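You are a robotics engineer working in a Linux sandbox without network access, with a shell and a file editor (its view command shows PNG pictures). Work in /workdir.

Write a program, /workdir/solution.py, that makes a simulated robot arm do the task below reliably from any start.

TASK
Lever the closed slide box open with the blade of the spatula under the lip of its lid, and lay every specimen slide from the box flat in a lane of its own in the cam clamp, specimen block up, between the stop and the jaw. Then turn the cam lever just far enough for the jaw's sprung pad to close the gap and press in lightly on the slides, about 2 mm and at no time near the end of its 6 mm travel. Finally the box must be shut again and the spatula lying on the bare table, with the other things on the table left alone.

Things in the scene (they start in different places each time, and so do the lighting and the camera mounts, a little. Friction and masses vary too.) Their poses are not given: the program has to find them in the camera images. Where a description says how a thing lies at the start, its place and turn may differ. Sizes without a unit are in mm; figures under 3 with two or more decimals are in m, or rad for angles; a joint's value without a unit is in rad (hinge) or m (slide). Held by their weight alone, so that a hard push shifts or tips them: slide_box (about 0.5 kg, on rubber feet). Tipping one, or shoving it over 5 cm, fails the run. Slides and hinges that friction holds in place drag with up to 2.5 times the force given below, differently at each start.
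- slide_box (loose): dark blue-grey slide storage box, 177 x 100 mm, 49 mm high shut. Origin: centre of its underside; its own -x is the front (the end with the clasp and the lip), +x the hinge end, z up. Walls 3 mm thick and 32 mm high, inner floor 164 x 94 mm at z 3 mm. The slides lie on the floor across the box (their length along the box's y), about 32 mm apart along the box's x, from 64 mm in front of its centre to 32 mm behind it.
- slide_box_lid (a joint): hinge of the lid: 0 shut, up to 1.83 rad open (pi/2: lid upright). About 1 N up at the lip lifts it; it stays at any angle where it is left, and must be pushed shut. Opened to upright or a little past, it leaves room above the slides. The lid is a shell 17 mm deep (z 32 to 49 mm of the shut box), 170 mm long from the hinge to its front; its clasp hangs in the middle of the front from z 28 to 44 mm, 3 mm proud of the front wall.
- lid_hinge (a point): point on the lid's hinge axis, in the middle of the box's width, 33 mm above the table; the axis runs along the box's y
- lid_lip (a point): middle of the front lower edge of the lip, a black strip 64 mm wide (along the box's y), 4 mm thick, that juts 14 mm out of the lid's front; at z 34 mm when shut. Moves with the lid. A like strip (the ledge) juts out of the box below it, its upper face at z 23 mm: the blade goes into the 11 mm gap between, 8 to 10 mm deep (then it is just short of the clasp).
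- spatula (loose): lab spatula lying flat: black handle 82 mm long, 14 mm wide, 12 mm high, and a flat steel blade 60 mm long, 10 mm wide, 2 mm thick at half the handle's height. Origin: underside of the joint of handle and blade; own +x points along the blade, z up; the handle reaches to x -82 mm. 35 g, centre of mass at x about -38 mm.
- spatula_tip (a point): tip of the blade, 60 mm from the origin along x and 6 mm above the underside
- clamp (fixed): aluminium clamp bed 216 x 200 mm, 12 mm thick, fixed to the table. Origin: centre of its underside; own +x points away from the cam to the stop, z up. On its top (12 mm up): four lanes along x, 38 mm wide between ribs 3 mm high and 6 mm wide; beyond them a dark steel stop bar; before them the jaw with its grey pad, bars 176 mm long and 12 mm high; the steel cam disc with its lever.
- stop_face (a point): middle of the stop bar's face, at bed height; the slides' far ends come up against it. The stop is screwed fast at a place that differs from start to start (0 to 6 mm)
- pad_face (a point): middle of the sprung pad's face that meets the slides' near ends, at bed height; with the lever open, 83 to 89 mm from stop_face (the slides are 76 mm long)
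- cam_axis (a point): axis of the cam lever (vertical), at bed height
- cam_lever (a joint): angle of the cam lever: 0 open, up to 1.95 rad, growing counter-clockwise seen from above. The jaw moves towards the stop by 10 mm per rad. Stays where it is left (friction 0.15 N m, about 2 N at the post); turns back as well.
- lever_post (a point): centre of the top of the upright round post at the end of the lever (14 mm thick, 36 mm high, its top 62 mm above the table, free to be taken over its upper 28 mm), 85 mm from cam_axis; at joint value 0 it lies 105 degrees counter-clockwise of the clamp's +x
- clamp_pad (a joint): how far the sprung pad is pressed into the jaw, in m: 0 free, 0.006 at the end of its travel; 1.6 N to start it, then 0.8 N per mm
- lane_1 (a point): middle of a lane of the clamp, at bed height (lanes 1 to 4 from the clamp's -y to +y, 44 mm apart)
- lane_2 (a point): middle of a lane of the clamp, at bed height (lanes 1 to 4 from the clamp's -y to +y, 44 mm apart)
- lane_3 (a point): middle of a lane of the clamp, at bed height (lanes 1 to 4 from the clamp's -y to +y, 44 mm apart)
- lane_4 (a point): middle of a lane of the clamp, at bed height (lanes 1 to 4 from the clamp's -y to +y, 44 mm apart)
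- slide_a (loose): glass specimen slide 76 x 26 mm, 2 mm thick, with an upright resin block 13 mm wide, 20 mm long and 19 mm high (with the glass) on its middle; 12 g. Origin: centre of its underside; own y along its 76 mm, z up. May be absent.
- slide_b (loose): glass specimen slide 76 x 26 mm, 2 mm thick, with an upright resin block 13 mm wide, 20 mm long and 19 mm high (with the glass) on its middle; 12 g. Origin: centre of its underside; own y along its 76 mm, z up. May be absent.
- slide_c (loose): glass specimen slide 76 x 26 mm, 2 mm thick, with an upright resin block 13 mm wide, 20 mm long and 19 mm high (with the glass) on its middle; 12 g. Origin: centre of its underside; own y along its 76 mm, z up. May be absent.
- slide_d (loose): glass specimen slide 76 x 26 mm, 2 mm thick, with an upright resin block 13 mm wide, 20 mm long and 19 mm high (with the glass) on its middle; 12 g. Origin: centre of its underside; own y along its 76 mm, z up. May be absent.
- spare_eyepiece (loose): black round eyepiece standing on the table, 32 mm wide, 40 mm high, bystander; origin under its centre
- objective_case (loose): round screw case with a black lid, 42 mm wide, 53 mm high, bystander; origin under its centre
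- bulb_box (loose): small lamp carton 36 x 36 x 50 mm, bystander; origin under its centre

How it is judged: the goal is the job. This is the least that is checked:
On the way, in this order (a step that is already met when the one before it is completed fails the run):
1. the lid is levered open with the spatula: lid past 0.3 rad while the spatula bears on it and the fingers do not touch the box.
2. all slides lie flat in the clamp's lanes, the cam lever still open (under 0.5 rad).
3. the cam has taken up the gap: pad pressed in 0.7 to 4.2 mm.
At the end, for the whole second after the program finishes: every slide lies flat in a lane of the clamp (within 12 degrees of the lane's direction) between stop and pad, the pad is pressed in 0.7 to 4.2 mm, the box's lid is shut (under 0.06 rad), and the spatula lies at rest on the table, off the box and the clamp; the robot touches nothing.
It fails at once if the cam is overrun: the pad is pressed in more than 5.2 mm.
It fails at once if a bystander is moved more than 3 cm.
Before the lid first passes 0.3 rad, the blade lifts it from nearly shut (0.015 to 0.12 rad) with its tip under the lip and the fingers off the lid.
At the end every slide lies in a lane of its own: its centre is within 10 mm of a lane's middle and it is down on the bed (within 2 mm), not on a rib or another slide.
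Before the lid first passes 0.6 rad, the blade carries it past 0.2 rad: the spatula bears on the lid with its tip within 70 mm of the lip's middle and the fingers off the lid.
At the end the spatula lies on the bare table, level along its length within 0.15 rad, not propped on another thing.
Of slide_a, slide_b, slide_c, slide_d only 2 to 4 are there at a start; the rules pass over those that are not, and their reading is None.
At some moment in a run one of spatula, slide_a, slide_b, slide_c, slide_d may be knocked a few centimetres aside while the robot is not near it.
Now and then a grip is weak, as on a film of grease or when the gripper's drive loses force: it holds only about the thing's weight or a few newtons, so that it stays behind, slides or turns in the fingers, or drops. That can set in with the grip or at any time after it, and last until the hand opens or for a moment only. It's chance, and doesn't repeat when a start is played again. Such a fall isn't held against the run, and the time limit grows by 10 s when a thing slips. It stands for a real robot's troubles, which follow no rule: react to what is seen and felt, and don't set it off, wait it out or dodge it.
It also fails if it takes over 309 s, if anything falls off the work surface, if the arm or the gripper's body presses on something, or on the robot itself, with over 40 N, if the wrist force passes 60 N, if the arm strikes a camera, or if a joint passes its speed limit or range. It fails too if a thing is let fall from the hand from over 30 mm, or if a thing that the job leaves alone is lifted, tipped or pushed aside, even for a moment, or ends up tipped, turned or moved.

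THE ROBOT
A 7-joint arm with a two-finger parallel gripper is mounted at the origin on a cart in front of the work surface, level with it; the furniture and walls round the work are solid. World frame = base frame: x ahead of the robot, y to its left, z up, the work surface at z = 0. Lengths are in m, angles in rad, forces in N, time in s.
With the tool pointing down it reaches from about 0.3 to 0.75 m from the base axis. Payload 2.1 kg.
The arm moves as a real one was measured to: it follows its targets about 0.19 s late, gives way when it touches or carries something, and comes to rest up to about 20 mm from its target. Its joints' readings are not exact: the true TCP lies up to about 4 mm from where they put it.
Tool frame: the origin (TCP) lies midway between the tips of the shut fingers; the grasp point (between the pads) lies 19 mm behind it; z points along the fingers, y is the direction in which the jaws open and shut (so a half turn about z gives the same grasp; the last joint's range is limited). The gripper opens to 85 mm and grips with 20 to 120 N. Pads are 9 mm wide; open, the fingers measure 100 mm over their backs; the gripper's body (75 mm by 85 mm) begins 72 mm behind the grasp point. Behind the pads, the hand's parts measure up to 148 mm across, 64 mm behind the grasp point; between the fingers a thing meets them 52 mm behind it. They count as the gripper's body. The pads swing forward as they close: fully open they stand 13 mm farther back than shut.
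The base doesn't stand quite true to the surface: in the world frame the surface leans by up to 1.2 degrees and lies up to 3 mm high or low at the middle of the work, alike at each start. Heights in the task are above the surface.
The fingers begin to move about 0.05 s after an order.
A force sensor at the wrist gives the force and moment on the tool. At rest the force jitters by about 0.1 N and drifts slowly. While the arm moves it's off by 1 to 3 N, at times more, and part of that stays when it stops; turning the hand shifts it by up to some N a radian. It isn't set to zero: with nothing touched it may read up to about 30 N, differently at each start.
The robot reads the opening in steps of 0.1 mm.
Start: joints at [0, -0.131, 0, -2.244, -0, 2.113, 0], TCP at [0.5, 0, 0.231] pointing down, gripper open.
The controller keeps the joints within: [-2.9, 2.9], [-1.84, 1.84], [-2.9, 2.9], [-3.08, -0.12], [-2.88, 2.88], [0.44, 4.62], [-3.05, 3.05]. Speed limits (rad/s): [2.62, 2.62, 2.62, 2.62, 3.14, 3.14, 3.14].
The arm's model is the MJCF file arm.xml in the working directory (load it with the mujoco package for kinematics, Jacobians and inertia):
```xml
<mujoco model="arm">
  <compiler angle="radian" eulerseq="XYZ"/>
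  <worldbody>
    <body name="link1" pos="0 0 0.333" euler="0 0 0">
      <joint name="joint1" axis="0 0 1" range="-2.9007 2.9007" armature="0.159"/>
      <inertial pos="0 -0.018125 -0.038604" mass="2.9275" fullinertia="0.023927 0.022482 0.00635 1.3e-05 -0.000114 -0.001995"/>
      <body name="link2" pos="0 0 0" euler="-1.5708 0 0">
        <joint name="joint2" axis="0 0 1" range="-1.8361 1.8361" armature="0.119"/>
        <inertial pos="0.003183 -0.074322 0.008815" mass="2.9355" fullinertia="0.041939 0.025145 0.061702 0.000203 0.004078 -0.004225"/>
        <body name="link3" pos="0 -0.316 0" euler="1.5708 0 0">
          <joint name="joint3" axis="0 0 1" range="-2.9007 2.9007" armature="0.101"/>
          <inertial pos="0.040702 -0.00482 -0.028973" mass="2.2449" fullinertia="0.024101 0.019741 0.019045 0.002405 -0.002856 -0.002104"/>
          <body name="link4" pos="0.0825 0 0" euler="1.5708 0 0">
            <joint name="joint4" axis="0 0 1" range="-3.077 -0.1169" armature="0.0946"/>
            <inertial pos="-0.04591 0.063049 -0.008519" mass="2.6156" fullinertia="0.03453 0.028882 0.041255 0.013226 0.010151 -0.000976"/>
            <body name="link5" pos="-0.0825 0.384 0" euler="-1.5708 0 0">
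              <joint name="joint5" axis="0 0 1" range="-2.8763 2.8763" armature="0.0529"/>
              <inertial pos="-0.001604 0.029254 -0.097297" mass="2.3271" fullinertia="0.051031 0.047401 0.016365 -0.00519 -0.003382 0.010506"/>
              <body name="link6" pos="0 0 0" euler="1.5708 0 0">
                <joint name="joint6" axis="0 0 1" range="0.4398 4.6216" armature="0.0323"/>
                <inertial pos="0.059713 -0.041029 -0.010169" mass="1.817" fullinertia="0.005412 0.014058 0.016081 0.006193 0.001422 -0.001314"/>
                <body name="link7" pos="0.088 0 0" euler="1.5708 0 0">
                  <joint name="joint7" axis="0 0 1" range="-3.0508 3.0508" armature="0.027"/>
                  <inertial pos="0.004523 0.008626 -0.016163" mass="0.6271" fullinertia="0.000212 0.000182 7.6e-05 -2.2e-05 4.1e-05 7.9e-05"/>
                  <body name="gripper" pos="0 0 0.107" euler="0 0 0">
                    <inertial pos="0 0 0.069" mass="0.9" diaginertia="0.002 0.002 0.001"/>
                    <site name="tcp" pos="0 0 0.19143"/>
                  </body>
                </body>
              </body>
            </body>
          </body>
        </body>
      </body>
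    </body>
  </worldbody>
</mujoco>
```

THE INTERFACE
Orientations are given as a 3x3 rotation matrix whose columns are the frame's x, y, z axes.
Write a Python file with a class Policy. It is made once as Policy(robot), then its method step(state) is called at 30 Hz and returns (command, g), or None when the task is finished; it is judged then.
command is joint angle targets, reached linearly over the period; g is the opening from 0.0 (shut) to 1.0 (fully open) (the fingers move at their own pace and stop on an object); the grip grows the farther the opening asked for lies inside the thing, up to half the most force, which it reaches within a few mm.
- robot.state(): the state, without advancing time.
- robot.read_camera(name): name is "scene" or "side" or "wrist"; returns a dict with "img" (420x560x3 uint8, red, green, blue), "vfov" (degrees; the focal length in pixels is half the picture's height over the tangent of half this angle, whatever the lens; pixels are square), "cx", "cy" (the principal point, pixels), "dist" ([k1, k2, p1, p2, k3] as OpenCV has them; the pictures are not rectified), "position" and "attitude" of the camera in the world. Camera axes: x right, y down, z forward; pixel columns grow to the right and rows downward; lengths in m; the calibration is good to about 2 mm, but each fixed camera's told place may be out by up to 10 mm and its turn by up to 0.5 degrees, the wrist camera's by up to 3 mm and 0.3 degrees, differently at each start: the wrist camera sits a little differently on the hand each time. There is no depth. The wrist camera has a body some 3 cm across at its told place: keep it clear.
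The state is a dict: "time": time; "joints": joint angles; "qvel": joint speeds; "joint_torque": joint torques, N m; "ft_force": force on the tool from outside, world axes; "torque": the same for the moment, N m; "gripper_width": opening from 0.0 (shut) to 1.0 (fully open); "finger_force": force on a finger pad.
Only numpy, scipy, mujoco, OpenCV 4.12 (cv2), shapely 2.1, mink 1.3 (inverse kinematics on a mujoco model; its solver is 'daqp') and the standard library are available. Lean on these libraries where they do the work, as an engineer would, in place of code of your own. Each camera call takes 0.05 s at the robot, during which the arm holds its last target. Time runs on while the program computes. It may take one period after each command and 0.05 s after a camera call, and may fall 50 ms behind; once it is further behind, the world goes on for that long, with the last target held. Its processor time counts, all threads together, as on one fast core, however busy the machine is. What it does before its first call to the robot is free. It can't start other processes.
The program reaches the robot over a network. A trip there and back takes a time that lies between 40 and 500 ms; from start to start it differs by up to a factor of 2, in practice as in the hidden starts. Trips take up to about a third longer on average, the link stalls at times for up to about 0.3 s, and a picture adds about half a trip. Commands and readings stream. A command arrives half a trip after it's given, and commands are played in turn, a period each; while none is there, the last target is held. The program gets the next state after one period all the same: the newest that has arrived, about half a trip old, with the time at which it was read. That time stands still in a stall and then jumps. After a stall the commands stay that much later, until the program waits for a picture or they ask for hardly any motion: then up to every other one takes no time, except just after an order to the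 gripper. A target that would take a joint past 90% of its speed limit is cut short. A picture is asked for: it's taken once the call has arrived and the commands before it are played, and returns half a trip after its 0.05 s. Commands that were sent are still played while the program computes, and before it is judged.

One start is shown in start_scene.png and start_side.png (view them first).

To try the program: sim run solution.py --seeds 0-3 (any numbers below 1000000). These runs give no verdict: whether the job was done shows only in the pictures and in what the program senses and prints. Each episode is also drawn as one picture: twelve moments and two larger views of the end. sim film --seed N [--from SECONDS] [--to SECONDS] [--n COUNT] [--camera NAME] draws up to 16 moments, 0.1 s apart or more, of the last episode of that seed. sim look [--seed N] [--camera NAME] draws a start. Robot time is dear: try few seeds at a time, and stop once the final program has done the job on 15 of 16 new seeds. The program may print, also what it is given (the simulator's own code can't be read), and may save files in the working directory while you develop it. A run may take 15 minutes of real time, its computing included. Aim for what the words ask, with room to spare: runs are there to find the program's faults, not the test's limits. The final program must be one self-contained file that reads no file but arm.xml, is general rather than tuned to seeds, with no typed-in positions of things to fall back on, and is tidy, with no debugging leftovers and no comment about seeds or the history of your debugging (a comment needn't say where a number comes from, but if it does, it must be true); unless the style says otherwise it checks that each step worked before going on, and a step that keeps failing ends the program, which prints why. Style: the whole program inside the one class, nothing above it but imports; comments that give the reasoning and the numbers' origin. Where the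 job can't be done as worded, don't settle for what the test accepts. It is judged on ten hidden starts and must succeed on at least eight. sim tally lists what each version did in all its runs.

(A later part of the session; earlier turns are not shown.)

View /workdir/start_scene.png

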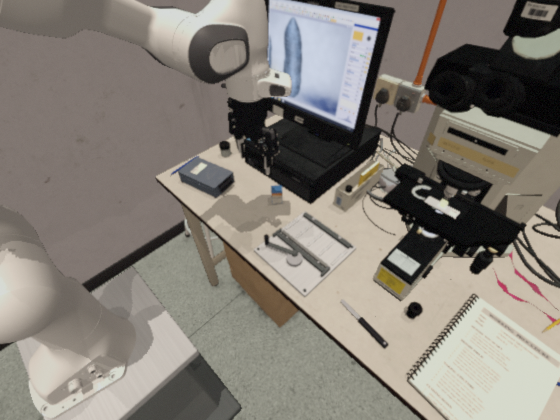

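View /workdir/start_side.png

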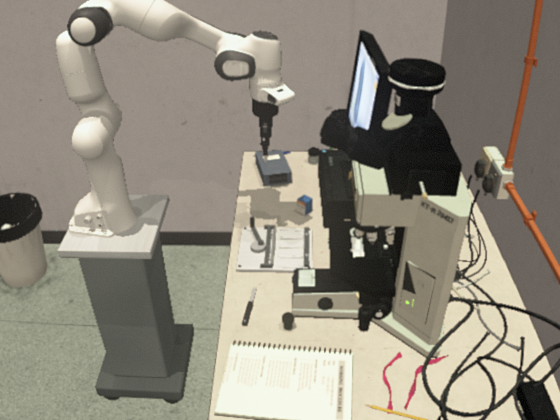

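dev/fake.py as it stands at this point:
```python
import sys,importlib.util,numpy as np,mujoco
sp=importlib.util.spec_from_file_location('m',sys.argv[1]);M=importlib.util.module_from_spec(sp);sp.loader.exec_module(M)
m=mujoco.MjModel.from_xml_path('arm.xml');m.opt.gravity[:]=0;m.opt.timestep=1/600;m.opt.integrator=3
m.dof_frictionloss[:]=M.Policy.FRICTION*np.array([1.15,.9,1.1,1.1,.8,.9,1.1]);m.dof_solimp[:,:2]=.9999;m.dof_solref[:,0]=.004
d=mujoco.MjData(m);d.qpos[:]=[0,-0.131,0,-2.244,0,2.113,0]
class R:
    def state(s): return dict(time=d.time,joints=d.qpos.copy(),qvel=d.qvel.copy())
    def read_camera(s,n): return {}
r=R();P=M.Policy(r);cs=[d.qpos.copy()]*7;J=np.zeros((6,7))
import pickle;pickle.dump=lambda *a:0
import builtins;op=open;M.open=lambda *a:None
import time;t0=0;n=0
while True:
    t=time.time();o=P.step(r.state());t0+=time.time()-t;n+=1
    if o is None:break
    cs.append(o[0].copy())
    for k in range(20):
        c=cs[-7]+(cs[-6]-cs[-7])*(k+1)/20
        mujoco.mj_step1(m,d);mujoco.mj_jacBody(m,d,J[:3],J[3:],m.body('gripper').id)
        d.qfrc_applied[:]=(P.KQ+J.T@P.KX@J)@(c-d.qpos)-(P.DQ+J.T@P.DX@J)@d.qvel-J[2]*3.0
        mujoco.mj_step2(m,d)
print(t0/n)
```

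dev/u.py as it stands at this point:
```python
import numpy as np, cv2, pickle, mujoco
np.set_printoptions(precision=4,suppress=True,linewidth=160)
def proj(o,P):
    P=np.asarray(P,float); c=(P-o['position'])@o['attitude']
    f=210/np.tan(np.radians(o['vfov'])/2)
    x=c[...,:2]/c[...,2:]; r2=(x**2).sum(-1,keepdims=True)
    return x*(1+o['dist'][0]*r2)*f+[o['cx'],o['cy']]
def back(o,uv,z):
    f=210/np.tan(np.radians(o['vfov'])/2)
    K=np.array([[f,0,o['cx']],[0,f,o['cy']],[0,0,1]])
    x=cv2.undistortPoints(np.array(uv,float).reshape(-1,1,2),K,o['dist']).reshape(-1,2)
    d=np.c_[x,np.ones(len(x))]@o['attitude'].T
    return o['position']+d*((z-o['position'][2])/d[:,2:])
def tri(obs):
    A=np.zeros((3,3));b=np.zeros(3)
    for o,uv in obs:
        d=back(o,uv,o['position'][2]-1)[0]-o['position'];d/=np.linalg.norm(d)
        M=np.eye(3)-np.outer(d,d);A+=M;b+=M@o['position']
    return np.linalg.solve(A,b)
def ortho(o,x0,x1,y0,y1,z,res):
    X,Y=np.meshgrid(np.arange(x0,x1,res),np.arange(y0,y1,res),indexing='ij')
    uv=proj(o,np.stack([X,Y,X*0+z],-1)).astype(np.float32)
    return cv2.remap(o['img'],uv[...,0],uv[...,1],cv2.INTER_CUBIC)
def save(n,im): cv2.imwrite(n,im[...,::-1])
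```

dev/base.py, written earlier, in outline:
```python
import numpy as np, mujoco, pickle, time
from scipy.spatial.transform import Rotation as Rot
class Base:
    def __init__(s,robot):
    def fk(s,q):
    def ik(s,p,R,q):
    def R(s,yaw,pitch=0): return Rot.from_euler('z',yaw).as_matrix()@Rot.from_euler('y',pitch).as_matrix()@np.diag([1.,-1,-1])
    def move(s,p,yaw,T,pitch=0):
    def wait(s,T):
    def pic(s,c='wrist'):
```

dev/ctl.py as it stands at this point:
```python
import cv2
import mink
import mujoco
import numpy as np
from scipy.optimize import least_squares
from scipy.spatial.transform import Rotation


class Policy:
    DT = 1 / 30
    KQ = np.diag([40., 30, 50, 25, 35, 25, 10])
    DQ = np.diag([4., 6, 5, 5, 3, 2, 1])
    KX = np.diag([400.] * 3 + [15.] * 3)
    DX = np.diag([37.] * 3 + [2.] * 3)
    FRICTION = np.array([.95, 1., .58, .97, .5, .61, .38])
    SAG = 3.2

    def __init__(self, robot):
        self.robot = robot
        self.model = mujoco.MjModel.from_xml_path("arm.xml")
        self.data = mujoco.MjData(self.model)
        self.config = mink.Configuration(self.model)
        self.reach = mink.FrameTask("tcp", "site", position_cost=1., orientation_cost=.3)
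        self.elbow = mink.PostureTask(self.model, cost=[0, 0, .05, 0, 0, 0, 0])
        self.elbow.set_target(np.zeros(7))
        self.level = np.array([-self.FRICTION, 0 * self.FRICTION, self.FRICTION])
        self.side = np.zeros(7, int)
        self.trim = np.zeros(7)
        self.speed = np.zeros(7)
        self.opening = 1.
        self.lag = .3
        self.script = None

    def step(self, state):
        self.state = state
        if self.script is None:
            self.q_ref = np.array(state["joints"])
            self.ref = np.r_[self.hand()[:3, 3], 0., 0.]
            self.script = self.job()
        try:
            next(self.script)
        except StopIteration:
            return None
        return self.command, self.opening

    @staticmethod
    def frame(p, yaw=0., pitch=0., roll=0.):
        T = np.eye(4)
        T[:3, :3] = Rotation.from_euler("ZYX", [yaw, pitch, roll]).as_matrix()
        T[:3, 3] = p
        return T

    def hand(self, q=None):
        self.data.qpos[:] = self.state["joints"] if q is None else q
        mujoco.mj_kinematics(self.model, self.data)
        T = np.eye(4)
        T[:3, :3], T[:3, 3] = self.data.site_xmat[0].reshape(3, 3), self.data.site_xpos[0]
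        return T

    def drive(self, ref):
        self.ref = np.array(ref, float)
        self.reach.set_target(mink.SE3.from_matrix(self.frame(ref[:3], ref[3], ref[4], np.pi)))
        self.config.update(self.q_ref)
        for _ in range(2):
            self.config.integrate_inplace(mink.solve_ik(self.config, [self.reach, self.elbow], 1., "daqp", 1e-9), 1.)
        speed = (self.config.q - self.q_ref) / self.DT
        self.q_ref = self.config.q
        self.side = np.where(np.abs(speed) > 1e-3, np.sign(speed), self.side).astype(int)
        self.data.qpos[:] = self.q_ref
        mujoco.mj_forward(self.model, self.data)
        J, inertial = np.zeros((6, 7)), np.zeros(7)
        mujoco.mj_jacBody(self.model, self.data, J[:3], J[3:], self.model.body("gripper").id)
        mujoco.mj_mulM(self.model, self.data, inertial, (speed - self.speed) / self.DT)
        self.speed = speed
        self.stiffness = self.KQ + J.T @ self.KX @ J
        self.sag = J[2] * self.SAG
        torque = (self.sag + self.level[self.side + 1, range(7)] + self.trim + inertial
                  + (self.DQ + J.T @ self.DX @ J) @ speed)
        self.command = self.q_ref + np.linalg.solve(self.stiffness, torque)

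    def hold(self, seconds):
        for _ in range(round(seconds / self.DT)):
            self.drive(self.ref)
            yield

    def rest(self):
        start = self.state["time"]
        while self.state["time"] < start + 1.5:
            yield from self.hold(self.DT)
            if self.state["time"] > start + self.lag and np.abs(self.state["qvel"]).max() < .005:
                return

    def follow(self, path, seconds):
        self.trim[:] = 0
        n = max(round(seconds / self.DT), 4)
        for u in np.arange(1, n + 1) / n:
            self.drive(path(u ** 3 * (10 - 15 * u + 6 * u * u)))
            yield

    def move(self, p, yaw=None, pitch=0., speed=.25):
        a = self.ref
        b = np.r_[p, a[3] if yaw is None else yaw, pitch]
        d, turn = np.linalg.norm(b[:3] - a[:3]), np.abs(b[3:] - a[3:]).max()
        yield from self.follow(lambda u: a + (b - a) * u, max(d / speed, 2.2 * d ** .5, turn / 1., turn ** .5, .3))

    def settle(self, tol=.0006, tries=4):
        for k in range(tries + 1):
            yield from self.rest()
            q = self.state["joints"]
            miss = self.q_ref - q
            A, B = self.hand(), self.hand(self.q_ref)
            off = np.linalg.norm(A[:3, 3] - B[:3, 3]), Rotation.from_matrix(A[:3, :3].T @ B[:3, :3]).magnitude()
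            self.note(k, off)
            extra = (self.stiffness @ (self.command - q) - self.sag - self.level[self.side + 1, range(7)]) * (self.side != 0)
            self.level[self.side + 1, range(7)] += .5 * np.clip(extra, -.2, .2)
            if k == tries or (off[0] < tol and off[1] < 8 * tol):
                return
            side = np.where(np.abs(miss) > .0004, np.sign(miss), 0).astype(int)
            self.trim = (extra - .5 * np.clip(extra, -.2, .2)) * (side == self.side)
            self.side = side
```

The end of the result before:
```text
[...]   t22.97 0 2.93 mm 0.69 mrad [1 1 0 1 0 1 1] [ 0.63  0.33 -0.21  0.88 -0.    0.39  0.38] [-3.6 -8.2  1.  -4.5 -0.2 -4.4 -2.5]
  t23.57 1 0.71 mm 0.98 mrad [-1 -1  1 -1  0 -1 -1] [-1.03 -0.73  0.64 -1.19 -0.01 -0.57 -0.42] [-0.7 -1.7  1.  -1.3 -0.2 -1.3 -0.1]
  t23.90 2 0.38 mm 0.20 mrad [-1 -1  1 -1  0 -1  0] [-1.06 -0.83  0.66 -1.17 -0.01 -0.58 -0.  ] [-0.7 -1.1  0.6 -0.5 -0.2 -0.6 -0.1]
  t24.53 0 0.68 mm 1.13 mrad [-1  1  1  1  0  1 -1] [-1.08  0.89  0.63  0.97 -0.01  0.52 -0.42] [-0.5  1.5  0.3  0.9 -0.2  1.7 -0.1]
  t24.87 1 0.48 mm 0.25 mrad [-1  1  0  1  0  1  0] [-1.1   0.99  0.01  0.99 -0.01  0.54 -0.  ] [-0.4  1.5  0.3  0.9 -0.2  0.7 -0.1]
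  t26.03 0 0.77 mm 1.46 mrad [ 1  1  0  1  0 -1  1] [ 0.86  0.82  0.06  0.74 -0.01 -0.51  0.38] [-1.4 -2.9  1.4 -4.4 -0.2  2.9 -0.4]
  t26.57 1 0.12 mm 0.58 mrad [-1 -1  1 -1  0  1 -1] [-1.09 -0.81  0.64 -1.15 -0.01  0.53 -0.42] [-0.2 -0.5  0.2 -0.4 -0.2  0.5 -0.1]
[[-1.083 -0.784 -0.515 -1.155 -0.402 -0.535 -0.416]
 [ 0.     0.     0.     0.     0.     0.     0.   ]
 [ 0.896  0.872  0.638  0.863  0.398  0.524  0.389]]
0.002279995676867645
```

```bash
cd /workdir; python - <<'E'
s=open('dev/ctl.py').read()
s=s.replace("""        speed = (self.config.q - self.q_ref) / self.DT
        self.q_ref = self.config.q
""","""        q, ahead = self.q_ref, (self.config.q - self.q_ref) / self.DT
        speed, gain = (ahead + self.speed) / 2, (ahead - self.speed) / self.DT
        self.q_ref, self.speed = self.config.q, ahead
""")
s=s.replace("self.data.qpos[:] = self.q_ref\n        mujoco.mj_forward","self.data.qpos[:] = q\n        mujoco.mj_forward")
s=s.replace("inertial, (speed - self.speed) / self.DT)\n        self.speed = speed\n","inertial, gain)\n")
s=s.replace("self.command = self.q_ref + np","self.command = q + np")
s=s.replace("""            self.level[self.side + 1, range(7)] += .5 * np.clip(extra, -.2, .2)
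""","""            learnt = .5 * np.clip(extra, -.2, .2) * (k > 0)
            self.level[self.side + 1, range(7)] += learnt
""").replace("(extra - .5 * np.clip(extra, -.2, .2))","(extra - learnt)")
open('dev/ctl.py','w').write(s)
E
cat dev/ctl.py dev/p2_tail.py > dev/p2.py; python dev/fake.py dev/p2.py | cut -c1-60; sim run dev/p2.py --seeds 1
```

```text
  t1.50 0 0.25 mm 1.58 mrad [ 1  1  0  1  0 -1  1] [ 0.95  1
  t3.40 0 1.11 mm 1.76 mrad [-1  1  0 -1  0  1 -1] [-1.09  1
  t3.97 1 0.97 mm 0.43 mrad [-1 -1  0 -1  0 -1 -1] [-1.06 -0
  t4.50 2 0.31 mm 1.51 mrad [0 1 0 1 0 1 0] [ 0.03  0.98  0.
  t5.60 0 0.22 mm 1.36 mrad [ 1  1  0  1  0 -1  1] [ 0.99  0
  t7.50 0 0.38 mm 0.91 mrad [-1  1  0  1  0  1 -1] [-1.07  0
  t8.40 0 0.47 mm 1.71 mrad [-1 -1  0 -1  0  1  1] [-1.01 -0
  t9.97 0 0.58 mm 2.26 mrad [-1  1  0  1  1 -1  1] [-1.07  0
  t11.83 0 0.43 mm 2.60 mrad [-1 -1  0 -1 -1  1  1] [-1.09 -
  t13.20 0 0.48 mm 2.04 mrad [-1  1  0  1 -1 -1 -1] [-1.    
  t14.30 0 0.71 mm 1.78 mrad [-1  1  0  1 -1  1 -1] [-1.07  
  t14.77 1 0.65 mm 1.67 mrad [ 0 -1  0 -1  1  0 -1] [-0.06 -
  t15.17 2 0.49 mm 2.15 mrad [ 0  0  0  0 -1  0  1] [-0.09  
  t15.93 0 0.82 mm 1.75 mrad [ 1 -1  0 -1 -1 -1  1] [ 1.09 -
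  t16.33 1 0.11 mm 1.00 mrad [ 1  0  0 -1  1  1  1] [ 1.1   
  t18.60 0 0.15 mm 1.08 mrad [ 1  1  0  1  1 -1  1] [ 1.06  
  t19.50 0 0.34 mm 0.98 mrad [1 1 0 1 1 1 1] [1.08 0.99 0.04
  t20.13 0 0.49 mm 1.03 mrad [-1  1  0  1  1  1 -1] [-1.09  
  t21.30 0 0.38 mm 1.29 mrad [ 1  1  0  1  1 -1  1] [ 1.02  
[[-1.006 -0.848 -0.58  -1.137 -0.46  -0.588 -0.408]
 [ 0.     0.     0.     0.     0.     0.     0.   ]
 [ 1.024  0.989  0.58   0.992  0.433  0.555  0.407]]
0.002888964116573334
seed 1: ran (33.34 s)
  peaks (forces smoothed over 0.04 s; joint_speed as a share of its limit): {'wrist_N': 1.74, 'joint_speed': 0.62}
  printed:
      t2.30 0 1.52 mm 2.27 mrad [ 1  1  0  1  0 -1  1] [ 0.97  1.01  0.02  1.24 -0.01 -0.5   0.36] [ 0.1  2.5 -0.   3.5 -0.   1.1 -0.9]
      t2.81 1 0.39 mm 0.53 mrad [ 0  1  0  1  0  1 -1] [ 0.01  1.1   0.    1.2  -0.    0.65 -0.38] [ 0.1  0.6 -0.  -0.2 -0.   1.3 -0. ]
      t4.92 0 2.40 mm 1.76 mrad [-1  1  0 -1  0  1 -1] [-0.5   1.12  0.33 -0.57 -0.01  0.7  -0.39] [ 2.8  4.2 -0.1  5.9 -0.  -0.7  1.2]
      t5.52 1 0.42 mm 1.65 mrad [ 1  1  0  1  0 -1  1] [ 1.    1.17  0.04  1.06 -0.01 -0.54  0.36] [ 0.2  0.5 -0.  -0.3 -0.   2.1 -0.8]
      t7.08 0 0.65 mm 0.85 mrad [ 1  1  0  1  0 -1  1] [ 0.99  1.16  0.01  1.15 -0.   -0.54  0.36] [ 0.1  1.4 -0.1  1.6  0.   0.5 -0.4]
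      t7.45 1 0.32 mm 0.33 mrad [ 0  1  0  1  0  1 -1] [ 0.    1.24 -0.    1.14 -0.    0.65 -0.38] [ 0.1  0.7 -0.1  0.3 -0.   0.7 -0.1]
      t9.58 0 1.51 mm 1.75 mrad [-1  1  0  1  0  1 -1] [-0.63  1.14  0.45  0.99 -0.01  0.69 -0.38] [ 0.1 -1.2  2.6 -2.2 -0.   2.2  1.5]
      t10.19 1 1.65 mm 1.11 mrad [ 0 -1  1 -1  0  1  1] [ 0.18 -1.08  0.82 -0.57 -0.01  0.7   0.35] [ 0.1  2.2  1.3  4.9 -0.  -2.6  0.4]
      t10.78 2 0.27 mm 0.81 mrad [ 0  1  1  1  0 -1  0] [-0.    1.13  0.8   1.02  0.   -0.55  0.01] [ 0.1 -1.1 -0.2 -1.7 -0.   1.3  0.3]
      t12.23 0 1.48 mm 0.92 mrad [-1 -1  1 -1  0  1  1] [-0.71 -0.87  0.81 -0.61 -0.01  0.7   0.36] [ 2.7  4.3 -1.3  4.5 -0.  -0.6  0.6]
      t12.90 1 0.65 mm 0.95 mrad [ 1  1 -1  1  0 -1  1] [ 0.85  1.02 -0.68  1.01  0.   -0.54  0.35] [-0.8 -2.1 -0.2 -1.7 -0.   0.5 -0.8]
      t13.57 2 1.61 mm 0.90 mrad [-1 -1  0 -1  0  1 -1] [-0.66 -0.9   0.19 -0.61 -0.01  0.69 -0.38] [ 2.3  4.  -0.   4.4 -0.  -0.8  1.4]
      t14.20 3 0.33 mm 0.51 mrad [ 1  1  0  1  0 -1  1] [ 0.84  1.03 -0.05  1.01  0.   -0.54  0.35] [-0.6 -0.9 -0.  -0.8 -0.   0.4 -0.4]
      t16.23 0 1.98 mm 7.84 mrad [-1  1  0  1  1 -1  1] [-0.71  1.24  0.16  1.01  0.9  -0.64  0.28] [ 0.3  1.8 -0.   2.1  8.7 -2.5 -5.6]
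      t16.73 1 0.38 mm 0.94 mrad [ 0  1  0  1  1 -1 -1] [ 0.05  1.29  0.04  0.98  0.95 -0.64 -0.39] [ 0.3  0.2 -0.  -0.   1.1  0.1 -0.6]
      t18.84 0 1.12 mm 3.72 mrad [-1 -1  0 -1 -1  1  1] [-0.79 -1.1   0.04 -0.54 -0.71  0.76  0.37] [ 0.3  0.4 -0.   1.7 -4.8  0.2  2.8]
      t19.30 1 0.43 mm 0.72 mrad [ 0  0  0  1 -1  0  1] [ 0.07 -0.01  0.05  1.09 -0.73  0.02  0.36] [ 0.4  0.6 -0.   1.  -0.2  0.1 -0. ]
      t21.07 0 0.88 mm 2.12 mrad [-1  1  0  1 -1 -1 -1] [-0.78  1.08  0.05  1.19 -0.59 -0.5  -0.38] [0.4 0.3 0.  0.8 0.  1.7 0.5]
      t21.40 1 0.57 mm 1.67 mrad [0 0 0 1 0 1 1] [ 0.07 -0.07  0.06  1.26  0.    0.76  0.36] [ 0.4 -0.1  0.1 -0.1  0.   1.6  0.3]
      t22.94 0 0.25 mm 0.74 mrad [-1  1  0  1  0  1 -1] [-0.91  1.1  -0.04  1.16  0.01  0.75 -0.38] [-0.3 -0.5  0.  -0.5  0.   0.6  0. ]
      t24.25 0 1.42 mm 2.42 mrad [ 1 -1  0 -1  0 -1  1] [ 0.64 -1.14 -0.17 -0.52  0.   -0.49  0.36] [-1.3  0.2  0.1  1.5  0.   1.1 -0.8]
      t24.68 1 0.34 mm 0.54 mrad [-1  0  0  1  0  1 -1] [-0.94  0.03 -0.07  1.15  0.    0.74 -0.38] [-0.5  0.4  0.   0.2  0.   0.6 -0.1]
      t27.12 0 0.33 mm 2.71 mrad [ 1  1  0  1  0 -1  1] [ 0.99  1.06 -0.16  1.13  0.   -0.48  0.36] [ 3.  -1.2 -3.  -1.8 -0.   3.3  0.1]
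      t28.46 0 0.59 mm 1.08 mrad [1 1 0 1 0 1 1] [ 0.94  1.01 -0.19  1.1  -0.    0.76  0.35] [ 2.7 -2.2 -3.  -1.9  0.   0.8 -0.3]
      t29.24 0 0.75 mm 0.97 mrad [-1  1  0  1  0  1 -1] [-0.57  1.08 -0.    1.05 -0.01  0.75 -0.38] [ 4.5 -1.6 -3.1 -2.   0.   1.1  1. ]
      t29.81 1 0.97 mm 0.43 mrad [ 1 -1 -1 -1  0  1  1] [ 0.99 -1.08 -0.56 -0.52 -0.01  0.76  0.35] [ 0.9  0.5 -0.2  2.5  0.  -1.7  0.3]
      t30.38 2 0.07 mm 2.41 mrad [ 1  1  0  1  0 -1  0] [ 0.98  1.11 -0.02  1.03  0.01 -0.49  0.01] [ 0.  -1.2 -0.1 -2.6  0.   3.8  0.3]
      t31.77 0 0.39 mm 1.03 mrad [ 1  1  0  1  0 -1  1] [ 0.93  1.12 -0.02  1.14  0.   -0.49  0.36] [-0.   0.3 -0.1  0.3  0.   1.1  0. ]
    [[-0.895 -1.024 -0.596 -0.67  -0.6   -0.542 -0.382]
     [ 0.     0.     0.     0.     0.     0.     0.   ]
     [ 0.955  1.136  0.741  1.09   0.6    0.748  0.356]]
seed 1 drawn, picture: /workdir/pics/film_3_1.png
1 run
```

```bash
cd /workdir; cat > dev/a6.py <<'E'
import sys;sys.path.insert(0,'dev')
from u import *; from base import *
from scipy.signal import savgol_filter
from scipy.optimize import least_squares
b=Base(None)
for fn in sys.argv[1:]:
  log,pics=pickle.load(open(fn,'rb'))[:2]
  t=np.array([l[0]['time'] for l in log]);Q=np.array([l[0]['joints'] for l in log]);V=np.array([l[0]['qvel'] for l in log]);T=np.array([l[0]['joint_torque'] for l in log])
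  tt=np.arange(0,t[-1],1/60);Vi=np.stack([np.interp(tt,t,V[:,j]) for j in range(7)],1)
  Ai=savgol_filter(Vi,9,2,deriv=1,delta=1/60,axis=0);A=np.stack([np.interp(t,tt,Ai[:,j]) for j in range(7)],1)
  rows=[];y=[];jj=[]
  for q,v,a,tq in zip(Q,V,A,T):
    b.d.qpos[:]=q;b.d.qvel[:]=0;mujoco.mj_forward(b.m,b.d);g0=b.d.qfrc_bias.copy()
    J=np.zeros((6,7));mujoco.mj_jacBody(b.m,b.d,J[:3],J[3:],b.m.body('gripper').id);R=b.d.site_xmat[0].reshape(3,3).copy()
    b.d.qvel[:]=v;b.d.qacc[:]=a;mujoco.mj_inverse(b.m,b.d);F=tq-b.d.qfrc_inverse
    for j in range(7):
        if .01<abs(v[j])<.5:
            r=np.zeros(25);r[j]=np.sign(v[j]);r[7+j]=1;r[14+j]=v[j];r[21]=J[2,j];r[22:25]=np.cross(R.T,[0,0,1])@J[3:,j];rows.append(r);y.append(F[j]);jj.append(j)
  A=np.array(rows);y=np.array(y);jj=np.array(jj)
  x=least_squares(lambda x:np.r_[A@x-y,x*.01],np.zeros(25),loss='soft_l1',f_scale=.05).x
  print(fn,'\nfric',x[:7].round(2),'\nbias',x[7:14].round(2),'\nvisc',x[14:21].round(2),x[21:].round(3),'\nres',[round(np.median(np.abs(A@x-y)[jj==j]),3) for j in range(7) if (jj==j).any()])
ims=[o['img'] for o in pics[3:]];ims+=[ims[0]*0]*(-len(ims)%3)
save('m.png',np.vstack([np.hstack(ims[i:i+3]) for i in range(0,len(ims),3)]))
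E
python dev/a6.py data/p1.pkl data/p2_0.pkl
```

View /workdir/m.png

```text
data/p1.pkl 
fric [ 0.84  1.04  1.17  0.8  -0.    0.68  0.36] 
bias [ 0.18 -0.34  0.11  0.3   0.   -0.01 -0.  ] 
visc [  0.48   0.33 -14.98   0.29  -0.    -0.12   0.01] [2.522 0.004 0.185 5.405] 
res [np.float64(0.081), np.float64(0.061), np.float64(0.048), np.float64(0.023), np.float64(0.018), np.float64(0.01)]
data/p2_0.pkl 
fric [0.82 1.09 0.24 0.82 0.82 0.61 0.37] 
bias [ 0.12 -0.15 -0.24  0.17  0.12  0.08  0.  ] 
visc [ 0.8   0.03 -0.24  0.18  0.17 -0.05  0.02] [ 3.164  0.023 -0.043  0.562] 
res [np.float64(0.16), np.float64(0.079), np.float64(0.009), np.float64(0.054), np.float64(0.015), np.float64(0.016), np.float64(0.017)]
```

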